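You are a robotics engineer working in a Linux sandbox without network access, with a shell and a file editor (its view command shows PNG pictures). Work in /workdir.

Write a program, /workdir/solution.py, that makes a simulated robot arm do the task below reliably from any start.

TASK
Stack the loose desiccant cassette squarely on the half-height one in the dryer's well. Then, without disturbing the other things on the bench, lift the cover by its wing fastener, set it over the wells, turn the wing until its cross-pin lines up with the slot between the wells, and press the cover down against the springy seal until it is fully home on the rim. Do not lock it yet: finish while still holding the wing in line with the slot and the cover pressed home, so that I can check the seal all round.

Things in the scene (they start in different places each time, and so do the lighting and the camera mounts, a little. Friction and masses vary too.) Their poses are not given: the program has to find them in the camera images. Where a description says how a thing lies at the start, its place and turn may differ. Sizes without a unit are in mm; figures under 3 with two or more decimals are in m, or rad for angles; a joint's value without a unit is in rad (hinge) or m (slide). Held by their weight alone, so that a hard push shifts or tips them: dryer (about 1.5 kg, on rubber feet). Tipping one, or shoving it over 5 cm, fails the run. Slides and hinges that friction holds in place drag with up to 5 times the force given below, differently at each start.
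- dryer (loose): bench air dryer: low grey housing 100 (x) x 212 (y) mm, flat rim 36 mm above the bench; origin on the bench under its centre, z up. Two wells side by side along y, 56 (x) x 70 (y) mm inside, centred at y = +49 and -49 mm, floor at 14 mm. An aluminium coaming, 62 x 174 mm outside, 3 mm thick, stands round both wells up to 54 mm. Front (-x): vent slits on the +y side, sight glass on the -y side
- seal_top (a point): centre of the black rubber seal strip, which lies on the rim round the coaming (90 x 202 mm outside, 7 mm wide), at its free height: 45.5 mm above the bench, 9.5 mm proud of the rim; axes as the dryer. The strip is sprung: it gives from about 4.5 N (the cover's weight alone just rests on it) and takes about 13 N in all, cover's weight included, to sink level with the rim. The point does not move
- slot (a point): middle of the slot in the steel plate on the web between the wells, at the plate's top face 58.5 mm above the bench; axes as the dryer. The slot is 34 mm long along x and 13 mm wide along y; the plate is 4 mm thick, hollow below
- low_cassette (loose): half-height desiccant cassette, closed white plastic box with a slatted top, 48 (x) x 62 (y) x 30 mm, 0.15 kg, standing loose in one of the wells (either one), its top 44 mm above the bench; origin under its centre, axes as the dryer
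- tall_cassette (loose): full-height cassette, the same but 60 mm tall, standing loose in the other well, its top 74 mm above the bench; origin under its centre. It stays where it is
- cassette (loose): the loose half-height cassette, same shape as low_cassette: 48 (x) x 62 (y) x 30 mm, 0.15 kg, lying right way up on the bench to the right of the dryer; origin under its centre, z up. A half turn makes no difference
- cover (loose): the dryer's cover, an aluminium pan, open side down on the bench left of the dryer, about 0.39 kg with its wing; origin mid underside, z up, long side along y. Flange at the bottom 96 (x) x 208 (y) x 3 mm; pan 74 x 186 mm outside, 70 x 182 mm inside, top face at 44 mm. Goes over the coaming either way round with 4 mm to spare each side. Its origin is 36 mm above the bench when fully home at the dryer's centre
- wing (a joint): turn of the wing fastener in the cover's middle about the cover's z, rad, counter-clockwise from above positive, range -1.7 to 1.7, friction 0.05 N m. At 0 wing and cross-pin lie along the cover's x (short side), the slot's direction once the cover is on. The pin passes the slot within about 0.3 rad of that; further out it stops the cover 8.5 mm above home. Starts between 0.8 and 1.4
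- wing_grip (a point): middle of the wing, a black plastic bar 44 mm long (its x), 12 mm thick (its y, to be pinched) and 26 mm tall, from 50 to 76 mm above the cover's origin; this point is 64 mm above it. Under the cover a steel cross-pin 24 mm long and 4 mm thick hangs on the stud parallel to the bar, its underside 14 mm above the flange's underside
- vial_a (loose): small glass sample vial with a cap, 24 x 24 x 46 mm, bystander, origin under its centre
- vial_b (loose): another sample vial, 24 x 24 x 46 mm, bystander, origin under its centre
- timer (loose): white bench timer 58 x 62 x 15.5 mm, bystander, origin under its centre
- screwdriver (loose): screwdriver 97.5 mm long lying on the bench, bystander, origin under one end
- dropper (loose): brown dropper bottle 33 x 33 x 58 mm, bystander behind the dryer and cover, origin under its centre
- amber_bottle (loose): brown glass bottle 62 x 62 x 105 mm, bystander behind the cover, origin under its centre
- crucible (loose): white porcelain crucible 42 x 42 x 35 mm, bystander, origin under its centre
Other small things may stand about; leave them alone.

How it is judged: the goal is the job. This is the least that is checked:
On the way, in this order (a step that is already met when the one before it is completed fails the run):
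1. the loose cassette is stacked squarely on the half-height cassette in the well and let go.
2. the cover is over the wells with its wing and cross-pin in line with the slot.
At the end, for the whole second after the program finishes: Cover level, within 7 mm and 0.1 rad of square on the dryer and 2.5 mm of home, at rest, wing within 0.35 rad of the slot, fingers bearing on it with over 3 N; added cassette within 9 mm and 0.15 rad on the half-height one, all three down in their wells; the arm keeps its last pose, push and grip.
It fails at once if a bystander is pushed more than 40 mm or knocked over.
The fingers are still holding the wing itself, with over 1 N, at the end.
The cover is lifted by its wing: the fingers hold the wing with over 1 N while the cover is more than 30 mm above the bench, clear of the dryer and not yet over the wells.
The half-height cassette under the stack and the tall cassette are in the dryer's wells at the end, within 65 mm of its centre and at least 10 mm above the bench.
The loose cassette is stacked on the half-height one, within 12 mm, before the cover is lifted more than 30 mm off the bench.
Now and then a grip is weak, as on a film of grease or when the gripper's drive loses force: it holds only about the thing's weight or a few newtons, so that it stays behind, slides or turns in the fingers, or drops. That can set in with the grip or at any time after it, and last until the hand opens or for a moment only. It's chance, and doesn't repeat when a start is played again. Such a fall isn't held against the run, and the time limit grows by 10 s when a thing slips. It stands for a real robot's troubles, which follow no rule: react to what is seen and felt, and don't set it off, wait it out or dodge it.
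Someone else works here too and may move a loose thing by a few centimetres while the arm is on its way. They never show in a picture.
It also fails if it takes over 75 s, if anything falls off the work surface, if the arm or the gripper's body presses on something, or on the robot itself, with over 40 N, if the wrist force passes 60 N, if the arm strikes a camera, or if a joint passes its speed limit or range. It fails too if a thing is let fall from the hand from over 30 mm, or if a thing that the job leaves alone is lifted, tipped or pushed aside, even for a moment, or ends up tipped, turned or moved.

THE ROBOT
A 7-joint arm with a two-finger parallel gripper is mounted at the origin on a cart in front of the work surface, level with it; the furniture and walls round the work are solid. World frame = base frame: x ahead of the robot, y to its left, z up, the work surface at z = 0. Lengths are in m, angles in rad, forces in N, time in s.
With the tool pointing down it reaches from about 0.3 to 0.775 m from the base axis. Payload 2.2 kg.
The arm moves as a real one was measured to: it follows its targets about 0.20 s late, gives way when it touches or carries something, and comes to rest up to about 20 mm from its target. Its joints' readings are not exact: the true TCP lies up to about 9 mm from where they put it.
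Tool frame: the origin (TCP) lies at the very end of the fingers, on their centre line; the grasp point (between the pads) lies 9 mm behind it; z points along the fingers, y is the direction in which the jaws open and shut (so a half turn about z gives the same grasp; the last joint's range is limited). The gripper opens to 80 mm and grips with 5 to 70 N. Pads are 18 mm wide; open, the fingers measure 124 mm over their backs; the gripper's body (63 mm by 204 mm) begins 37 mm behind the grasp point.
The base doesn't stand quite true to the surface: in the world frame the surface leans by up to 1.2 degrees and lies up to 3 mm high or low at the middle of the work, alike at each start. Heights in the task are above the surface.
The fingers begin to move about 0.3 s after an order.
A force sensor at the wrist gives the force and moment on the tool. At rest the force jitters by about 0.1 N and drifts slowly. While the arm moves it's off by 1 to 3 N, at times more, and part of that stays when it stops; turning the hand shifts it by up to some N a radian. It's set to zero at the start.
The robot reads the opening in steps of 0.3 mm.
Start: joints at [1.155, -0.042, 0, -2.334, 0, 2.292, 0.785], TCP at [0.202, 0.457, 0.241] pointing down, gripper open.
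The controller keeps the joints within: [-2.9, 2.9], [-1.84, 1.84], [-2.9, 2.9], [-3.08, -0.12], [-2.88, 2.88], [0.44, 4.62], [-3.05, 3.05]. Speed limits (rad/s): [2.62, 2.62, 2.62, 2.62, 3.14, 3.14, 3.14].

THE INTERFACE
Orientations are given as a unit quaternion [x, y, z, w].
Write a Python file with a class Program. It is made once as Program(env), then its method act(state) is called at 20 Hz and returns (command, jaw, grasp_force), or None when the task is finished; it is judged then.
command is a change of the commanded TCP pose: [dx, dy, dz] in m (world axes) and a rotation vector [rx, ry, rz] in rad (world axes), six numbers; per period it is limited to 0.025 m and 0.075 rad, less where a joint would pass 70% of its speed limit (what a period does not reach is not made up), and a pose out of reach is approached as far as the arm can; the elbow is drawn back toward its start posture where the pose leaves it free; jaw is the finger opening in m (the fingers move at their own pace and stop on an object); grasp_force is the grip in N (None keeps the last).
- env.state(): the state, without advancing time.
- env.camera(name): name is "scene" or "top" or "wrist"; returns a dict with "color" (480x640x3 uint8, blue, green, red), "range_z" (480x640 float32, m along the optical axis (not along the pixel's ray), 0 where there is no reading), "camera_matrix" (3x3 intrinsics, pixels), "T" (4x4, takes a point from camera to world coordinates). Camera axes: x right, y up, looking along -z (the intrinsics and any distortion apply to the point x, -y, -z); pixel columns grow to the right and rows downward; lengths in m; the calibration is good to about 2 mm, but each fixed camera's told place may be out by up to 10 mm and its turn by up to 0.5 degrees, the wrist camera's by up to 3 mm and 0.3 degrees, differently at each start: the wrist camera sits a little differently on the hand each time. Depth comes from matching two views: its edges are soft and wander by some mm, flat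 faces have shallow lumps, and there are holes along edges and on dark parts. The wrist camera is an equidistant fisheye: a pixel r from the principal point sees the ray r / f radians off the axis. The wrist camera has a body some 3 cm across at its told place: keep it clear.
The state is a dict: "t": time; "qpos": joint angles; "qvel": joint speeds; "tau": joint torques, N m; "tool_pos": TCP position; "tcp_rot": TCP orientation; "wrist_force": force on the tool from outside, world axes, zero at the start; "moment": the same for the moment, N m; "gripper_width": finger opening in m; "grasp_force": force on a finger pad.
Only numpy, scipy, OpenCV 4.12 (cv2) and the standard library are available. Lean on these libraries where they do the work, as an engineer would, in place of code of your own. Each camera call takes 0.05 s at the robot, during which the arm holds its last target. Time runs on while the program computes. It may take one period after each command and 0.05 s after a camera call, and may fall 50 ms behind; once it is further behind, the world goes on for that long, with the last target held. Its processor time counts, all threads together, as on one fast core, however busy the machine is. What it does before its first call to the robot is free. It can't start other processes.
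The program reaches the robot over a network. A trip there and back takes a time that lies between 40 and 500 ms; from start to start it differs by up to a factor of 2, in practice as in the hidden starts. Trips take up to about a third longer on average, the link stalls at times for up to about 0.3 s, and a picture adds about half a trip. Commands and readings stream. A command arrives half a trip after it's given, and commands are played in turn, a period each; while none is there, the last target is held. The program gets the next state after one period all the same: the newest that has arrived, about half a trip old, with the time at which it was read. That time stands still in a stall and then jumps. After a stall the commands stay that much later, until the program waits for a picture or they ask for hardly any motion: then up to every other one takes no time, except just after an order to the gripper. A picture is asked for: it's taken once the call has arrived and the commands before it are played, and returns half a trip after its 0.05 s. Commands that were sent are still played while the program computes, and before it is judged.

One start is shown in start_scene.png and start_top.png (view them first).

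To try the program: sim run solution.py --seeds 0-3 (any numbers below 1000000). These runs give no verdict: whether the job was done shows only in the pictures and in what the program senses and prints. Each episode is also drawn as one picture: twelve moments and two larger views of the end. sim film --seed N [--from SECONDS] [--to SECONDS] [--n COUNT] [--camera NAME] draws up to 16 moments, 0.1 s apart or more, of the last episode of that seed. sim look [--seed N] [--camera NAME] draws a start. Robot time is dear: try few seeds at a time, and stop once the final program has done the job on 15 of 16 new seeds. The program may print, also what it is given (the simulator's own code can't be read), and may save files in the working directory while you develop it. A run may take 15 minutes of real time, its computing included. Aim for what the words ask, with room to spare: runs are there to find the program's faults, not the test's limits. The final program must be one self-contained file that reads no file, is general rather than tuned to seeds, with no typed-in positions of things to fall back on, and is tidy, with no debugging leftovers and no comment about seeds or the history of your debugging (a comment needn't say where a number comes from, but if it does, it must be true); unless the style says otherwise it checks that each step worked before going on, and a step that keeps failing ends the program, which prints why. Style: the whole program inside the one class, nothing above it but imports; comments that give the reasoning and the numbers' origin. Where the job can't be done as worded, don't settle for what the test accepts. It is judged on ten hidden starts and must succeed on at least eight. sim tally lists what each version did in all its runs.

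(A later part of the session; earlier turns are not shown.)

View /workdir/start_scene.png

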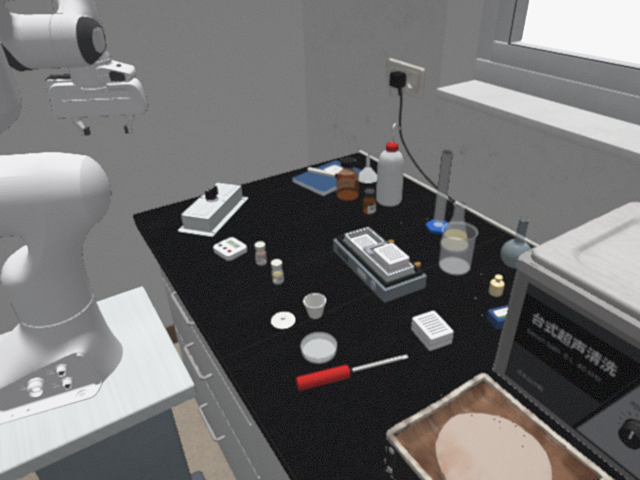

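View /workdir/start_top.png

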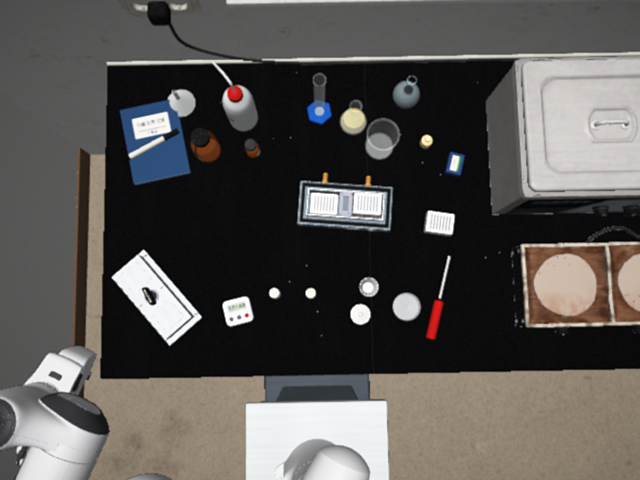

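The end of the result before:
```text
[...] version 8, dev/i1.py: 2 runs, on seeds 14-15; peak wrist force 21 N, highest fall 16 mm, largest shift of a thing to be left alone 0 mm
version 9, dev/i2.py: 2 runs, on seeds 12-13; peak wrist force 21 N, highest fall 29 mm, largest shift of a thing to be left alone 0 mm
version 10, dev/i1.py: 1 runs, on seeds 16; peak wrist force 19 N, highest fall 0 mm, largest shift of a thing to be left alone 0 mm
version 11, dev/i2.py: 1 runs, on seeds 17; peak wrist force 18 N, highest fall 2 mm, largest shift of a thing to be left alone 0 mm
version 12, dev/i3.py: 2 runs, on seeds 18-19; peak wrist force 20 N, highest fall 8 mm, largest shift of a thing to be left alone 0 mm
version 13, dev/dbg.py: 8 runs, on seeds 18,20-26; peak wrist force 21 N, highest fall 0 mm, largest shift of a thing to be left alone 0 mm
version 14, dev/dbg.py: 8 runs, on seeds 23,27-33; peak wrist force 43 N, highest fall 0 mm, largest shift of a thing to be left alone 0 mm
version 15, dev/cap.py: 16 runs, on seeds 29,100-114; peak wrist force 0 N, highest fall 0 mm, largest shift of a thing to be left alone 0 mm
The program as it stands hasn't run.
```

```bash
cd /workdir && sed -n 288,560p solution.py
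```

```bash
cd /workdir && sed -n 560,828p solution.py; cat dev/ed.py; cat dev/mk.py
```

```text
        yield from self.move(self.shift(0, 0, .025) @ grasp, speed=.08)
        yield from self.settle(.002, .02)
        yield from self.move(grasp, speed=.06)
        yield from self.settle(.002, .02)
        if np.linalg.norm((self.tool - grasp)[:3, 3]) > .005:
            raise self.Setback(f"the fingers did not get down round the {thing.name}")

        self.jaw, self.grip, self.touching = 0.0, thing.grip, True
        yield from self.wait(lambda: self.state["grasp_force"] > .7 * thing.grip, 2.0)
        yield from self.wait(lambda: False, .15)
        if abs(self.state["gripper_width"] - width) > .004:
            raise self.Setback(f"the fingers did not close squarely on the {thing.name}")
        # `rest` is where the thing can be put down again.
        self.held = SimpleNamespace(thing=thing, pose=pose, rest=pose, under_way=False,
                                    width=self.state["gripper_width"],
                                    in_hand=np.linalg.inv(self.tool) @ pose)
        self.load = thing.weight
        if lift:
            # A short trial lift shows a weak grip while a fall is still harmless.
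            yield from self.move(self.shift(0, 0, .02) @ grasp, speed=.07)
            self.touching = False
            self.measure_held((yield from self.look()))
            self.held.under_way = True

    def insert(self, pose_at, end_z, clear_z, looks):
        """Carry the held thing to the dryer, line it up over its 4 mm fit and lower it in.

        pose_at(z) is its pose on the dryer at that height. Each try begins with a look from
        (x, z, whether the dryer is in view), lines up at clear_z and goes down to end_z.
        """
        def short():
            return (np.linalg.inv(pose_at(end_z)) @ self.tool @ self.held.in_hand)[2, 3]

        def pushed():
            return self.state["wrist_force"][2] - hanging > 6

        for x, z, dryer_in_view in looks:
            goal = self.hand_for(pose_at(z) @ self.shift(x, 0, 0))
            # Come in along the dryer's length: across its side, a thing that slips would roll.
            away = (self.target - goal)[:3, 3]
            along = self.dryer[:3, 1] * np.sign(away @ self.dryer[:3, 1])
            distance = np.linalg.norm(away[:2])
            yield from self.travel(goal, along * min(.2, .6 * distance) if distance > .1 else None)
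            view = yield from self.look()
            self.measure_held(view)
            if dryer_in_view:
                self.measure_dryer(view)
            if np.linalg.norm((self.hand_for(pose_at(z)) - self.target)[:2, 3]) > .01:
                yield from self.move(self.hand_for(pose_at(self.FULL_Z + .012)), speed=.15)
            yield from self.move(self.hand_for(pose_at(clear_z)), speed=.06)
            yield from self.settle(.0012, .012, 1.5)
            hanging, trim = self.state["wrist_force"][2], self.trim.copy()
            yield from self.move(self.hand_for(pose_at(end_z)), speed=.04, until=pushed)
            self.touching = True
            yield from self.wait(lambda: short() < .002 or pushed(), 1.0)
            # An edge stops it at least 6.5 mm short.
            if short() < .004:
                self.held.under_way = False
                return
            print(f"{self.state['t']:.1f} s: the {self.held.thing.name} caught on an edge")
            self.trim = trim
            yield from self.move(self.hand_for(pose_at(z)), speed=.1, guard=False)
            self.touching = False
        raise self.Setback(f"the {self.held.thing.name} does not go in")

    def let_go(self):
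        """Open just enough to free the thing: there is little room beside the wells."""
        self.places[self.held.thing.name] = self.tool @ self.held.in_hand
        self.jaw = min(.08, self.held.width + .014)
        self.held, self.load = None, 0.0
        yield from self.wait(lambda: self.state["gripper_width"] > self.jaw - .003, 1.5)
        self.touching = False

    def back_off(self):
        """After a setback, put down what is still in the hand, open and rise clear."""
        if self.touching or np.linalg.norm(self.state["wrist_force"]) > 15:
            self.target = self.tool
        if self.held is not None:
            self.load, self.held.under_way = self.held.thing.weight, True
            try:
                # Readings are late: wait for one that tells whether the thing is still there.
                yield from self.wait(lambda: False, .3)
                rest = self.hand_for(self.held.rest)
                if np.linalg.norm((rest - self.target)[:2, 3]) > .008:
                    yield from self.travel(self.shift(0, 0, .02) @ rest)
                self.touching = True
                yield from self.move(self.shift(0, 0, (rest - self.target)[2, 3]) @ self.target, speed=.08)
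                yield from self.settle(.002, .05, .6)
                yield from self.let_go()
            except self.Setback:
                pass
        if self.held is not None and self.state["gripper_width"] > self.held.width - .003:
            yield from self.let_go()
        self.held, self.load = None, 0.0
        if self.jaw == 0:
            self.jaw = self.state["gripper_width"] + .014
            yield from self.wait(lambda: False, .4)
        self.touching = False
        yield from self.move(self.shift(0, 0, .05) @ self.target, guard=False)

    def hand_for(self, pose):
        return pose @ np.linalg.inv(self.held.in_hand)

    def hand_over(self, pose, height, yaw):
        """Pose to look from: at that height above the bench, or as much higher as is clear."""
        hand = self.shift(*pose[:2, 3], self.bench_z(pose) + height) @ self.down(yaw)
        return self.shift(0, 0, max(self.overlap(self.hand_points(.08), hand, .021) + .015, 0)) @ hand

    # ================================================================ planning

    def choose_grasp(self, thing, pose, view=None, rough=False):
        """The least awkward grasp that keeps the hand clear: (hand pose, width gripped).

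        The hand may lean about the jaws' axis, which leaves the pads flat on the thing; it
        leans further only the way that raises the camera, which otherwise sees too flat.
        """
        if thing is self.COVER:
            # With the tips 56 mm up, the whole pads lie on the wing, 6 mm above its hub. Higher
            # grips are for when the hand's body has to pass over a bottle. A flipped hand ends
            # up with its camera on the near side of the dryer, and has further to turn.
            wing = self.wing_angle(view, pose)
            far = self.wrap(self.yaw(pose), self.yaw(self.dryer)) - self.yaw(pose)
            options = [(far + wing + flip, .012, z, along, lean,
                        flip + 150 * (z - .056) + 150 * abs(along))
                       for flip in (0, np.pi) for z in (.056, .061, .066)
                       for along in (0, .008, -.008) for lean in (0, .25, -.25)]
        else:
            # In the well the tips must stay above the coaming (10 mm up the cassette) or, when
            # gripping lengthwise, above the slot plate (14.5 mm).
            options = [(yaw + flip, width, z + .009 * np.sin(abs(lean)), along, lean,
                        cost + 60 * abs(along))
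                       for yaw, width, z, cost in ((np.pi / 2, .048, .015, 0), (0, .062, .0185, 1.2))
                       for flip in (0, np.pi) for along in (0, .01, -.01)
                       for lean in (0, .25, -.25, .5)]
        ranked = []
        for yaw, width, z, along, lean, cost in options:
            grasp = (pose @ self.turn(yaw) @ self.shift(along, 0, z) @ self.down(0)
                     @ self.turn(lean, "y"))
            cost += 4 * abs(lean) + self.twist_cost(grasp)
            cost += .6 * abs(self.heading(grasp) - self.heading(self.tool))
            ranked.append((cost, len(ranked), grasp, width))
        best = (np.inf, None, None)
        for cost, _, grasp, width in sorted(ranked):
            if cost >= best[0]:
                break
            cost += self.crowding(grasp, min(.08, width + .02))
            if thing is self.CASSETTE and cost < best[0]:
                in_hand = np.linalg.inv(grasp) @ pose
                cost += min(self.place_cost(self.seat(a), in_hand, grasp) for a in (0, np.pi))
            if cost < best[0]:
                best = (cost, grasp, width)
        if best[0] >= self.BARRED and not rough:
            raise self.Setback(f"there is no room to grip the {thing.name}")
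        return best[1:]

    def place_cost(self, seat, in_hand, start=None):
        """Cost of the hand's pose at the well: the turn to get there, and what it comes near."""
        hand = seat @ np.linalg.inv(in_hand)
        swing = abs(self.heading(hand) - self.heading(self.target if start is None else start))
        return .3 * swing + self.twist_cost(hand) + self.crowding(hand, None)

    def twist_cost(self, hand):
        """Keep 0.35 rad from the end of the last joint's range, and from a straight wrist.

        Over this bench the forearm points outward about 0.6 rad from straight down. The last
        joint's angle follows from how that direction lies in the hand's frame.
        """
        outward = self.turn(np.arctan2(hand[1, 3], hand[0, 3]))
        x, y, z = (outward @ self.turn(np.pi - .6, "y"))[:3, 2] @ hand[:3, :3]
        upright = self.twist(hand)
        twist = max(abs(upright), abs(self.wrap(np.pi / 4 - np.arctan2(y, x), upright, 2 * np.pi)))
        return self.BARRED if twist > 2.7 or z > np.cos(.33) else .15 * twist

    def crowding(self, hand, jaw):
        """Cost of coming near the height map: none with 15 mm to spare, barred if it touches."""
        points = self.hand_points(jaw)
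        for margin, cost in ((0, self.BARRED), (.003, 20), (.006, 6), (.009, 3), (.015, 1)):
            if self.overlap(points, hand, margin) > -min(margin, .006):
                return cost
        return 0

    def hand_points(self, jaw):
        """Points on the undersides of the hand's parts, in the tool frame."""
        if ("hand", jaw) not in self.cache:
            # Slices of the body (40 mm thick low down, as the wrist camera sees it), the wrist
            # and the camera; then each finger's 12 mm tip and its 22 mm root.
            parts = [(0, 0, .046, .204, -.046), (0, 0, .056, .204, -.075), (0, 0, .063, .204, -.105),
                     (0, 0, .11, .11, -.13), (0, 0, .11, .11, -.19),
                     (.084, .006, .044, .044, -.07), (.084, .006, .044, .044, -.115)]
            for side in (1, -1) if jaw else ():
                parts += [(0, side * (jaw / 2 + .006), .018, .012, 0),
                          (0, side * (jaw / 2 + .011), .022, .022, -.018)]
            self.cache["hand", jaw] = np.vstack([self.sheet(*part) for part in parts])
        return self.cache["hand", jaw]

    def underside(self, thing):
        return self.sheet(0, 0, *thing.outline, 0)

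    @staticmethod
    def sheet(x, y, size_x, size_y, z):
        axes = [np.linspace(-s / 2, s / 2, int(s / .006) + 2) for s in (size_x, size_y)]
        return np.array([(x + a, y + b, z) for a, b in itertools.product(*axes)])

    def overlap(self, points, pose, margin):
        """How far the points must rise to clear all that stands within the margin of them."""
        if margin not in self.grown:
            size = 2 * round(margin / self.CELL) + 1
            self.grown[margin] = cv2.dilate(
                self.heights, cv2.getStructuringElement(cv2.MORPH_ELLIPSE, (size, size)))
        points = self.apply(pose, points)
        cell = np.clip(self.cells(points), 0, np.array(self.MAP_SHAPE) - 1)
        floor = points[:, :2] @ self.plane[:2] + self.plane[2]
        return (self.grown[margin][cell[:, 0], cell[:, 1]] + floor - points[:, 2]).max()

    def travel(self, goal, approach=None):
        """Go to a pose, first rising only as far as what stands in the way demands."""
        points, speed = self.hand_points(.08), .4
        if self.held is not None:
            # Slower, so that a thing that slips lands flat; a cassette would tumble from 0.5 m/s.
            speed = .3
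            points = np.vstack([points, self.apply(self.held.in_hand, self.underside(self.held.thing))])
        start = self.target
        path = self.path(start, goal, approach)
        poses = [path(u) for u in np.linspace(0, 1, 6 + int(np.linalg.norm((goal - start)[:2, 3]) / .02))]
        # 12 mm of headroom over whatever is within 12 mm; the ends have been planned already.
        lifts = np.array([self.overlap(points, pose, .012) + .012 for pose in poses])
        if lifts[1:].max() > .003:
            level = max(pose[2, 3] + lift for pose, lift in zip(poses, lifts) if lift > 0)
            ends = [self.shift(0, 0, max(level - pose[2, 3], 0)) @ pose for pose in (start, goal)]
            yield from self.move(ends[0], speed=.2)
            yield from self.move(ends[1], speed, approach=approach)
            approach = None
        yield from self.move(goal, speed, approach=approach)

    # ================================================================ motion

    def path(self, start, goal, approach):
        """Poses from 0 to 1 along a path whose turn goes the way the last joint's range allows.

        It is straight, or else a parabola that comes in from goal + approach, turning early.
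        """
        yaw = self.heading(start), self.heading(goal)
        first, last = (Rotation.from_matrix((self.turn(-a) @ pose)[:3, :3])
                       for a, pose in zip(yaw, (start, goal)))
        lean = (last * first.inv()).as_rotvec()

        def at(u):
            part = u if approach is None else u * (2 - u)
            pose = start + part * (goal - start)
            if approach is not None:
                pose[:3, 3] += 2 * u * (1 - u) * approach
            pose[:3, :3] = (Rotation.from_rotvec([0, 0, yaw[0] + part * (yaw[1] - yaw[0])])
                            * Rotation.from_rotvec(part * lean) * first).as_matrix()
            return pose
        return at

    def move(self, goal, speed=.4, spin=1.2, guard=True, approach=None, until=lambda: False):
        """Smooth move at peak rates that stay under those at which commands get cut short."""
        start, path = self.target, self.path(self.target, goal, approach)
        distance = np.linalg.norm((goal - start)[:3, 3])
        swing = max(abs(self.heading(goal) - self.heading(start)),
                    2 * self.tilt(np.linalg.inv(start) @ goal),
                    .75 * abs(self.twist(goal) - self.twist(start)))
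        if approach is not None:
            # The parabola is a little longer, and its turn peaks a third faster.
            distance, swing = 1.1 * distance, 1.33 * swing
        # The cubic ramp peaks at 1.5 times its mean rate; the root term allows 1 m/s2.
        time = max(1.5 * distance / speed, 1.5 * swing / spin, np.sqrt(6 * distance))
        for u in np.linspace(0, 1, int(time / self.DT) + 2)[1:]:
            if until():
                return
            # 20 N is far beyond anything carried and half of what the arm may press with.
            if guard and np.linalg.norm(self.state["wrist_force"]) > 20:
```

```text
            if guard and np.linalg.norm(self.state["wrist_force"]) > 20:
                raise self.Setback("the hand ran into something")
            self.target = path(u * u * (3 - 2 * u))
            yield from self.tick()

    def settle(self, distance, angle, limit=1.2):
        """Wait until the arm has stayed at its target for three periods, or time is up."""
        near = []

        def there():
            error = self.error(self.target, self.tool)
            near.append(np.linalg.norm(error[:2]) < distance and abs(error[2]) < 2 * distance
                        and np.linalg.norm(error[3:]) < angle)
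            return sum(near[-3:]) == 3
        yield from self.wait(there, limit)

    def wait(self, done, limit):
        for _ in range(round(limit / self.DT)):
            if done():
                return
            yield from self.tick()

    def tick(self):
        """One control period, with a check on the grip.

        A thing that has gone lets the fingers close, and one that turns prises them open. If the
        pad force sags the fingers squeeze harder; then, where the thing can be put down, it is
        gripped anew, but under way the dryer is the nearest place to put it.
        """
        held = self.held
        if held is not None:
            if abs(self.state["gripper_width"] - held.width) > .003:
                self.places[held.thing.name] = self.tool @ held.in_hand
                raise self.Setback(f"the {held.thing.name} slipped from the fingers")
            if self.state["grasp_force"] < .8 * held.thing.grip:
                self.grip = 70
                if not held.under_way:
                    raise self.Setback(f"the grip on the {held.thing.name} is weak")
        yield

    def read(self, state):
        self.state = state
        self.tool = self.shift(*state["tool_pos"])
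        self.tool[:3, :3] = Rotation.from_quat(state["tcp_rot"]).as_matrix()

    def servo(self):
        """Step of the commanded pose that makes the arm itself follow the target.

        The arm is a soft spring with dry friction in its joints, which leaves it up to 10 mm
        off. The command leads the target by the stretch that carries the load and, joint by
        joint, the friction. As that is no more than the friction itself, a late reading cannot
        make it overshoot. A slow integral takes up what is left.
        """
        _, jacobian = self.kinematics(self.state["qpos"])
        at_spring = jacobian.copy()
        at_spring[:3] += np.cross(jacobian[3:].T, -self.SPRING_SETBACK * self.tool[:3, 2]).T
        stiffness = self.JOINT_SPRING + at_spring.T @ self.TOOL_SPRING @ at_spring
        error = self.error(self.target, self.tool)
        wanted = np.tanh(np.linalg.pinv(jacobian) @ error / self.FRICTION_BAND)
        self.friction_sign += .5 * (wanted - self.friction_sign)
        torque = self.FRICTION * self.friction_sign + jacobian[2] * (self.load + self.SAG)

        # The damping makes some directions lag more than others, which would bend a straight
        # move; even the lag out to 0.12 s. That matters only in the slow moves near things, so
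        # the rate is capped at 0.2 rad/s.
        rate = np.linalg.pinv(jacobian) @ self.error(self.target, self.recent[-1]) / self.DT
        rate /= max(1, np.abs(rate).max() / .2)
        damping = self.JOINT_DAMPING + at_spring.T @ self.TOOL_DAMPING @ at_spring
        torque += (damping - .12 * stiffness) @ rate

        # Trim only while the target has stood still, or sunk slowly, for longer than all lags.
        self.recent = self.recent[1:] + [self.target]
        moved = self.error(self.target, self.recent[0])
        if not self.touching and (np.abs(moved) < (.002, .002, .03, .01, .01, .01)).all():
            limit = np.array([.004, .004, .004 * (abs(moved[2]) < .001), .015, .015, .015])
            self.trim += .8 * self.DT * np.clip(error, -limit, limit)

        lead = jacobian @ np.linalg.solve(stiffness, torque) + self.trim
        step = self.error(self.displace(self.target, lead), self.command)
        step /= max(1, np.linalg.norm(step[:3]) / .024, np.linalg.norm(step[3:]) / .072)
        self.command = self.displace(self.command, step)
        return step

    def kinematics(self, joints):
        """TCP pose and Jacobian."""
        frame, axes, origins = np.eye(4), [], []
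        for (a, d, twist), angle in zip(self.DH, joints):
            frame = frame @ self.turn(twist * np.pi / 2, "x") @ self.shift(a, 0, d) @ self.turn(angle)
            axes.append(frame[:3, 2])
            origins.append(frame[:3, 3])
        tool = frame @ self.shift(0, 0, self.TCP_REACH) @ self.turn(-np.pi / 4)
        return tool, np.hstack([np.cross(axes, tool[:3, 3] - np.array(origins)), axes]).T

    # ================================================================ pictures

    def picture(self, name):
        """A picture with its world points; `sure` leaves out holes and the smear at depth steps."""
        shot = self.env.camera(name)
        matrix, depth = shot["camera_matrix"], shot["range_z"]
        if name not in self.cache:
            row, column = np.indices(depth.shape)
            x, y = (column - matrix[0, 2]) / matrix[0, 0], (row - matrix[1, 2]) / matrix[1, 1]
            radius = np.hypot(x, y) + 1e-9
            gain = np.tan(radius) / radius if name == "wrist" else 1
            self.cache[name] = np.dstack([x * gain, -y * gain, -np.ones_like(x)]).astype(np.float32)
        camera = shot["T"] @ self.mount_error if name == "wrist" else shot["T"]
        points = cv2.transform(self.cache[name] * depth[..., None], camera[:3])
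        kernel = np.ones((3, 3), np.uint8)
        spread = cv2.dilate(depth, kernel) - cv2.erode(np.where(depth > 0, depth, 9), kernel)
        sure = cv2.morphologyEx(((depth > 0) & (spread < .035 * depth)).astype(np.uint8),
                                cv2.MORPH_OPEN, kernel) > 0
        return SimpleNamespace(camera=camera, matrix=matrix, points=points, depth=depth,
                               seen=depth > 0, sure=sure,
                               grey=cv2.cvtColor(shot["color"], cv2.COLOR_BGR2GRAY))

    def look(self):
        """Wrist picture from an arm all but at rest, with the bench's plane fitted to it."""
        yield from self.wait(lambda: False, .15)
        yield from self.settle(.012, .08, .6)
        view = self.picture("wrist")
        view.tool = view.camera @ np.linalg.inv(self.mount)
        local = cv2.transform(view.points, np.linalg.inv(view.tool)[:3])
        hand = (np.abs(local[..., 0]) < .035) & (np.abs(local[..., 1]) < .11) & (local[..., 2] < -.03)
        half = self.state["gripper_width"] / 2
        fingers = ((np.abs(local[..., 0]) < .02) & (local[..., 2] < .006)
                   & (np.abs(np.abs(local[..., 1]) - half - .011) < .014))
        view.sure &= ~(hand | fingers)
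        self.fit_bench(view, 4, .3)
        return view

    def survey(self):
        """Calibrate the wrist camera, then find the three things from the top camera."""
        self.calibrate()
        view = self.picture("top")
        self.plane = np.zeros(3)
        self.fit_bench(view, 3, 2)
        # The hand and its camera, which reach 110 mm from the TCP, are no part of the bench.
        view.sure &= np.linalg.norm(view.points - self.tool[:3, 3], axis=2) > .2
        # Holes lie on the dark bench and along edges: a median fills them and evens the noise.
        heights = self.heights = cv2.medianBlur(self.rasterise(view, 1)[0], 5)
        known = np.ones(self.MAP_SHAPE, bool)
        whole = (slice(0, self.MAP_SHAPE[0]), slice(0, self.MAP_SHAPE[1]))
        # The bench is nearly black, cover and cassette nearly white.
        white = np.clip(cv2.medianBlur(self.rasterise(view, 1, view.grey)[0], 3) / 150, 0, 1)
        self.places = {}
        self.dryer = self.match(heights, known, self.dryer_blocks(), whole, np.arange(-.7, .71, .1))
        for thing, side in ((self.COVER, 1), (self.CASSETTE, -1)):
            split = self.cells(self.dryer[None, :3, 3])[0, 1]
            half = (whole[0], slice(split, None) if side > 0 else slice(0, split))
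            self.places[thing.name] = self.match(heights, known, thing.blocks, half,
                                                 np.arange(0, np.pi, .13), white)
        # Depth from the top camera is lumpy by 3.5 mm; what is under 10 mm high is bench.
        self.heights[self.heights < .01] = 0
        for thing in (self.COVER, self.CASSETTE):
            self.erase(thing, .012)

    def calibrate(self):
        """Find the wrist camera's true place on the hand from how it sees the finger pads.

        The pads are 18 mm square and end at the TCP: their near side lies at x = 9 mm, their
        inner faces at equal distances along y and their upper ledge at z = -18 mm.
        """
        self.mount_error = np.eye(4)
        view = self.picture("wrist")
        x, y, z = self.apply(np.linalg.inv(self.tool), view.points[view.seen]).T
        out = np.abs(y) - self.state["gripper_width"] / 2
        pads = (z > -.014) & (z < -.005) & (np.abs(x) < .02) & (np.abs(out) < .015)
        inner = pads & (np.abs(x) < .004) & (out < .005)
        ledge = (np.abs(x) < .005) & (np.abs(out - .004) < .003) & (np.abs(z + .018) < .005)
        offset = np.array([np.percentile(x[pads], 75) - .009,
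                           (np.median(y[inner & (y > 0)]) + np.median(y[inner & (y < 0)])) / 2,
                           np.median(z[ledge]) + .018])
        told = np.linalg.inv(self.tool) @ view.camera
        self.mount = self.shift(*-np.clip(offset, -.004, .004)) @ told
        self.mount_error = np.linalg.inv(told) @ self.mount

    def fit_bench(self, view, stride, reach):
        """The bench is the dark level on which most points lie."""
        pick = np.s_[::stride, ::stride]
        points = view.points[pick][view.sure[pick] & (view.grey[pick] < 70)]
        height = points[:, 2] - points[:, :2] @ self.plane[:2] - self.plane[2]
        points = points[(np.abs(height) < .03) & self.on_map(points)
                        & (np.linalg.norm(points[:, :2] - view.camera[:2, 3], axis=1) < reach)]
        if len(points) < 300:
            raise self.Setback("the bench is not to be seen")
        self.plane = self.fit_plane(points, self.plane[:2])
        view.bench = self.on_plane(self.plane, 0, 0, 0)

    @staticmethod
    def fit_plane(points, slope):
        """Trimmed least squares for z = a x + b y + c, starting from a guessed slope."""
        basis = np.column_stack([points[:, :2], np.ones(len(points))]).astype(float)
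        off = points[:, 2] - points[:, :2] @ slope
        off -= np.median(off)
        for _ in range(5):
            keep = np.abs(off) <= 3 * np.median(np.abs(off))
            plane = np.linalg.lstsq(basis[keep], points[keep, 2], rcond=None)[0]
            off = points[:, 2] - basis @ plane
        return plane

    def rasterise(self, view, stride, values=None):
        """Per map cell the highest and lowest height above the bench, and whether it was seen."""
        pick = np.s_[::stride, ::stride]
        points = view.points[pick][view.sure[pick]]
        values = (points[:, 2] - points[:, :2] @ self.plane[:2] - self.plane[2]
                  if values is None else values[pick][view.sure[pick]])
        inside = self.on_map(points)
        index = np.ravel_multi_index(self.cells(points[inside]).T, self.MAP_SHAPE)
        high, low = (np.full(self.MAP_SHAPE, v, np.float32) for v in (-1, 1))
        np.maximum.at(high.ravel(), index, values[inside].astype(np.float32))
        np.minimum.at(low.ravel(), index, values[inside].astype(np.float32))
        return np.maximum(high, 0), low, high > -1

    def update_map(self, view, thing=None):
        """Bring the height map up to date, leaving out the thing that is to be picked up.

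        What the camera sees straight through has been moved away. Level patches replace what
        the map held; a wall, whose top may be out of view, only adds to it.
        """
        cells = np.argwhere(self.heights > .01)
        spots = self.MAP_ORIGIN + (cells + .5) * self.CELL
        tops = np.column_stack([spots, spots @ self.plane[:2] + self.plane[2]
                                + self.heights[tuple(cells.T)] - .004])
        column, row = np.round(self.project(view, tops)).astype(int).T
        nearest = cv2.erode(np.where(view.seen, view.depth, 9), np.ones((7, 7), np.uint8))
        inside = (column >= 0) & (column < nearest.shape[1]) & (row >= 0) & (row < nearest.shape[0])
        beyond = nearest[row[inside], column[inside]]
        gone = (beyond < 9) & (beyond > .01 - self.apply(np.linalg.inv(view.camera), tops[inside])[:, 2])
        self.heights[tuple(cells[inside][gone].T)] = 0

        high, low, known = self.rasterise(view, 1)
        level = known & (high - low < .006)
        self.heights = np.where(level, high, np.maximum(self.heights, high))
        if thing is not None:
            self.erase(thing, .004)
        self.grown = {}

    def erase(self, thing, margin):
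        """Take a thing that is to be moved out of the map, but not the dryer if it lies on that."""
        outline = (0, 0, *(np.array(thing.outline) + 2 * margin))
        self.heights[self.footprint(self.places[thing.name], outline)] = 0
        for block in self.dryer_blocks():
            cells = self.footprint(self.dryer, block[:4])
            self.heights[cells] = np.maximum(self.heights[cells], block[4])
        self.grown = {}

    def footprint(self, pose, rectangle):
        mask = np.zeros(self.MAP_SHAPE, np.uint8)
        cv2.fillConvexPoly(mask, self.cells(self.apply(pose, self.corners(*rectangle)))[:, ::-1], 1)
        return mask > 0

    # ================================================================ finding things

    def dryer_blocks(self):
        return self.DRYER + [(0, side * self.WELL_Y, *self.CASSETTE.face, top)
                             for side, top in self.well_tops.items()]

    def match(self, heights, known, blocks, window, yaws, white=None):
        """Pose on the bench at which the blocks best match the height map, by least squares."""
        top = max(block[4] for block in blocks)
        # Tall things are capped, so that one alongside does not outweigh the rest.
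        layers = [np.minimum(heights[window] / top, 2.5)]
        layers += [] if white is None else [white[window] * .5]
        weight = known[window].astype(np.float32)
        radius = int(np.hypot(*blocks[0][2:4]) / 2 / self.CELL) + 5
        # The squared difference is multiplied out, so that unseen cells can be left out of one
        # correlation. Each raised cell covered earns a little, or a blind spot would win;
        # outside the window counts as bare bench.
        own = sum(a * a for a in layers) - .1 * (heights[window] > .02)
class Ed:
    def __init__(s,f='/workdir/solution.py'): s.f=f;s.s=open(f).read()
    def rep(s,a,b):
        assert a in s.s,a
        s.s=s.s.replace(a,b)
    def between(s,a,b,new):
        i=s.s.index(a);j=s.s.index(b,i);s.s=s.s[:i]+new+s.s[j:]
    def save(s): open(s.f,'w').write(s.s)
# builds dev/dbg.py: the solution plus recording
s=open('/workdir/solution.py').read()
s=s.replace("        if np.linalg.eigvalsh(normal_matrix[:3, :3])[0] < 5","        self.quality = (np.linalg.eigvalsh(normal_matrix[:3,:3])[0], share);self.dbg = (spots, normals, offset, in_view)\n        if np.linalg.eigvalsh(normal_matrix[:3, :3])[0] < 5")
open('/workdir/dev/solq.py','w').write(s)
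s+='''

import pickle as _pk, os as _os, time as _tm
_P=Program
class Program(_P):
    def __init__(s,env):
        s.LOG=[];s.PICS=[];s.OUT=[];s.ID=_os.getpid()
        class E:
            state=staticmethod(env.state)
            def camera(_,n):
                im=env.camera(n);s.PICS.append(dict(name=n,im=im,st=s.state,held=None if s.held is None else (s.held.thing.name,s.held.in_hand.copy()),dryer=getattr(s,'dryer',None),places=dict(getattr(s,'places',{})),plane=getattr(s,'plane',None),tops=dict(s.well_tops)));return im
        super().__init__(E())
    def say(s,*a): print('  %.1f'%s.state['t'],*a)
    def f(s,p): return '[%.1f %.1f %.1f | %.3f t%.3f]'%(*p[:3,3]*1e3,s.wrap(s.yaw(p)),s.tilt(p))
    def act(s,st):
        r=super().act(st)
        s.LOG.append((st,s.target.copy(),s.command.copy(),s.jaw,s.load,s.trim.copy()))
        if r is None:
            for p in s.PICS: p['im']=dict(p['im'],range_z=(p['im']['range_z'].clip(0,3)*2e4).astype('uint16'))
            _pk.dump((s.LOG,s.PICS),open('/workdir/data/r%d.pkl'%s.ID,'wb'));print('  log r%d'%s.ID)
        return r
    def measure_dryer(s,v):
        o=s.dryer;super().measure_dryer(v);s.say('dryer moved',s.f(np.linalg.inv(o)@s.dryer))
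    def measure_held(s,v):
        o=s.held.in_hand
        try: super().measure_held(v)
        finally: s.say('held d',s.f(np.linalg.inv(o)@s.held.in_hand),'on dryer',s.f(np.linalg.inv(s.dryer)@s.held.pose),'q%.0f %.2f'%s.quality,'gf %.0f'%s.state['grasp_force'])
    def is_stacked(s,p):
        s.say('cassette vs seat',s.f(np.linalg.inv(s.seat(0))@p));return super().is_stacked(p)
    def choose_grasp(s,t,p,v=None,rough=False):
        g,w=super().choose_grasp(t,p,v,rough)
        if not rough: s.say('grasp',t.name,s.f(p),'w',w,'hd %.2f lean %.2f'%(s.heading(g),np.pi-s.tilt(g)),'crowd',s.crowding(g,min(.08,w+.02)))
        return g,w
'''
open('/workdir/dev/dbg.py','w').write(s)
```

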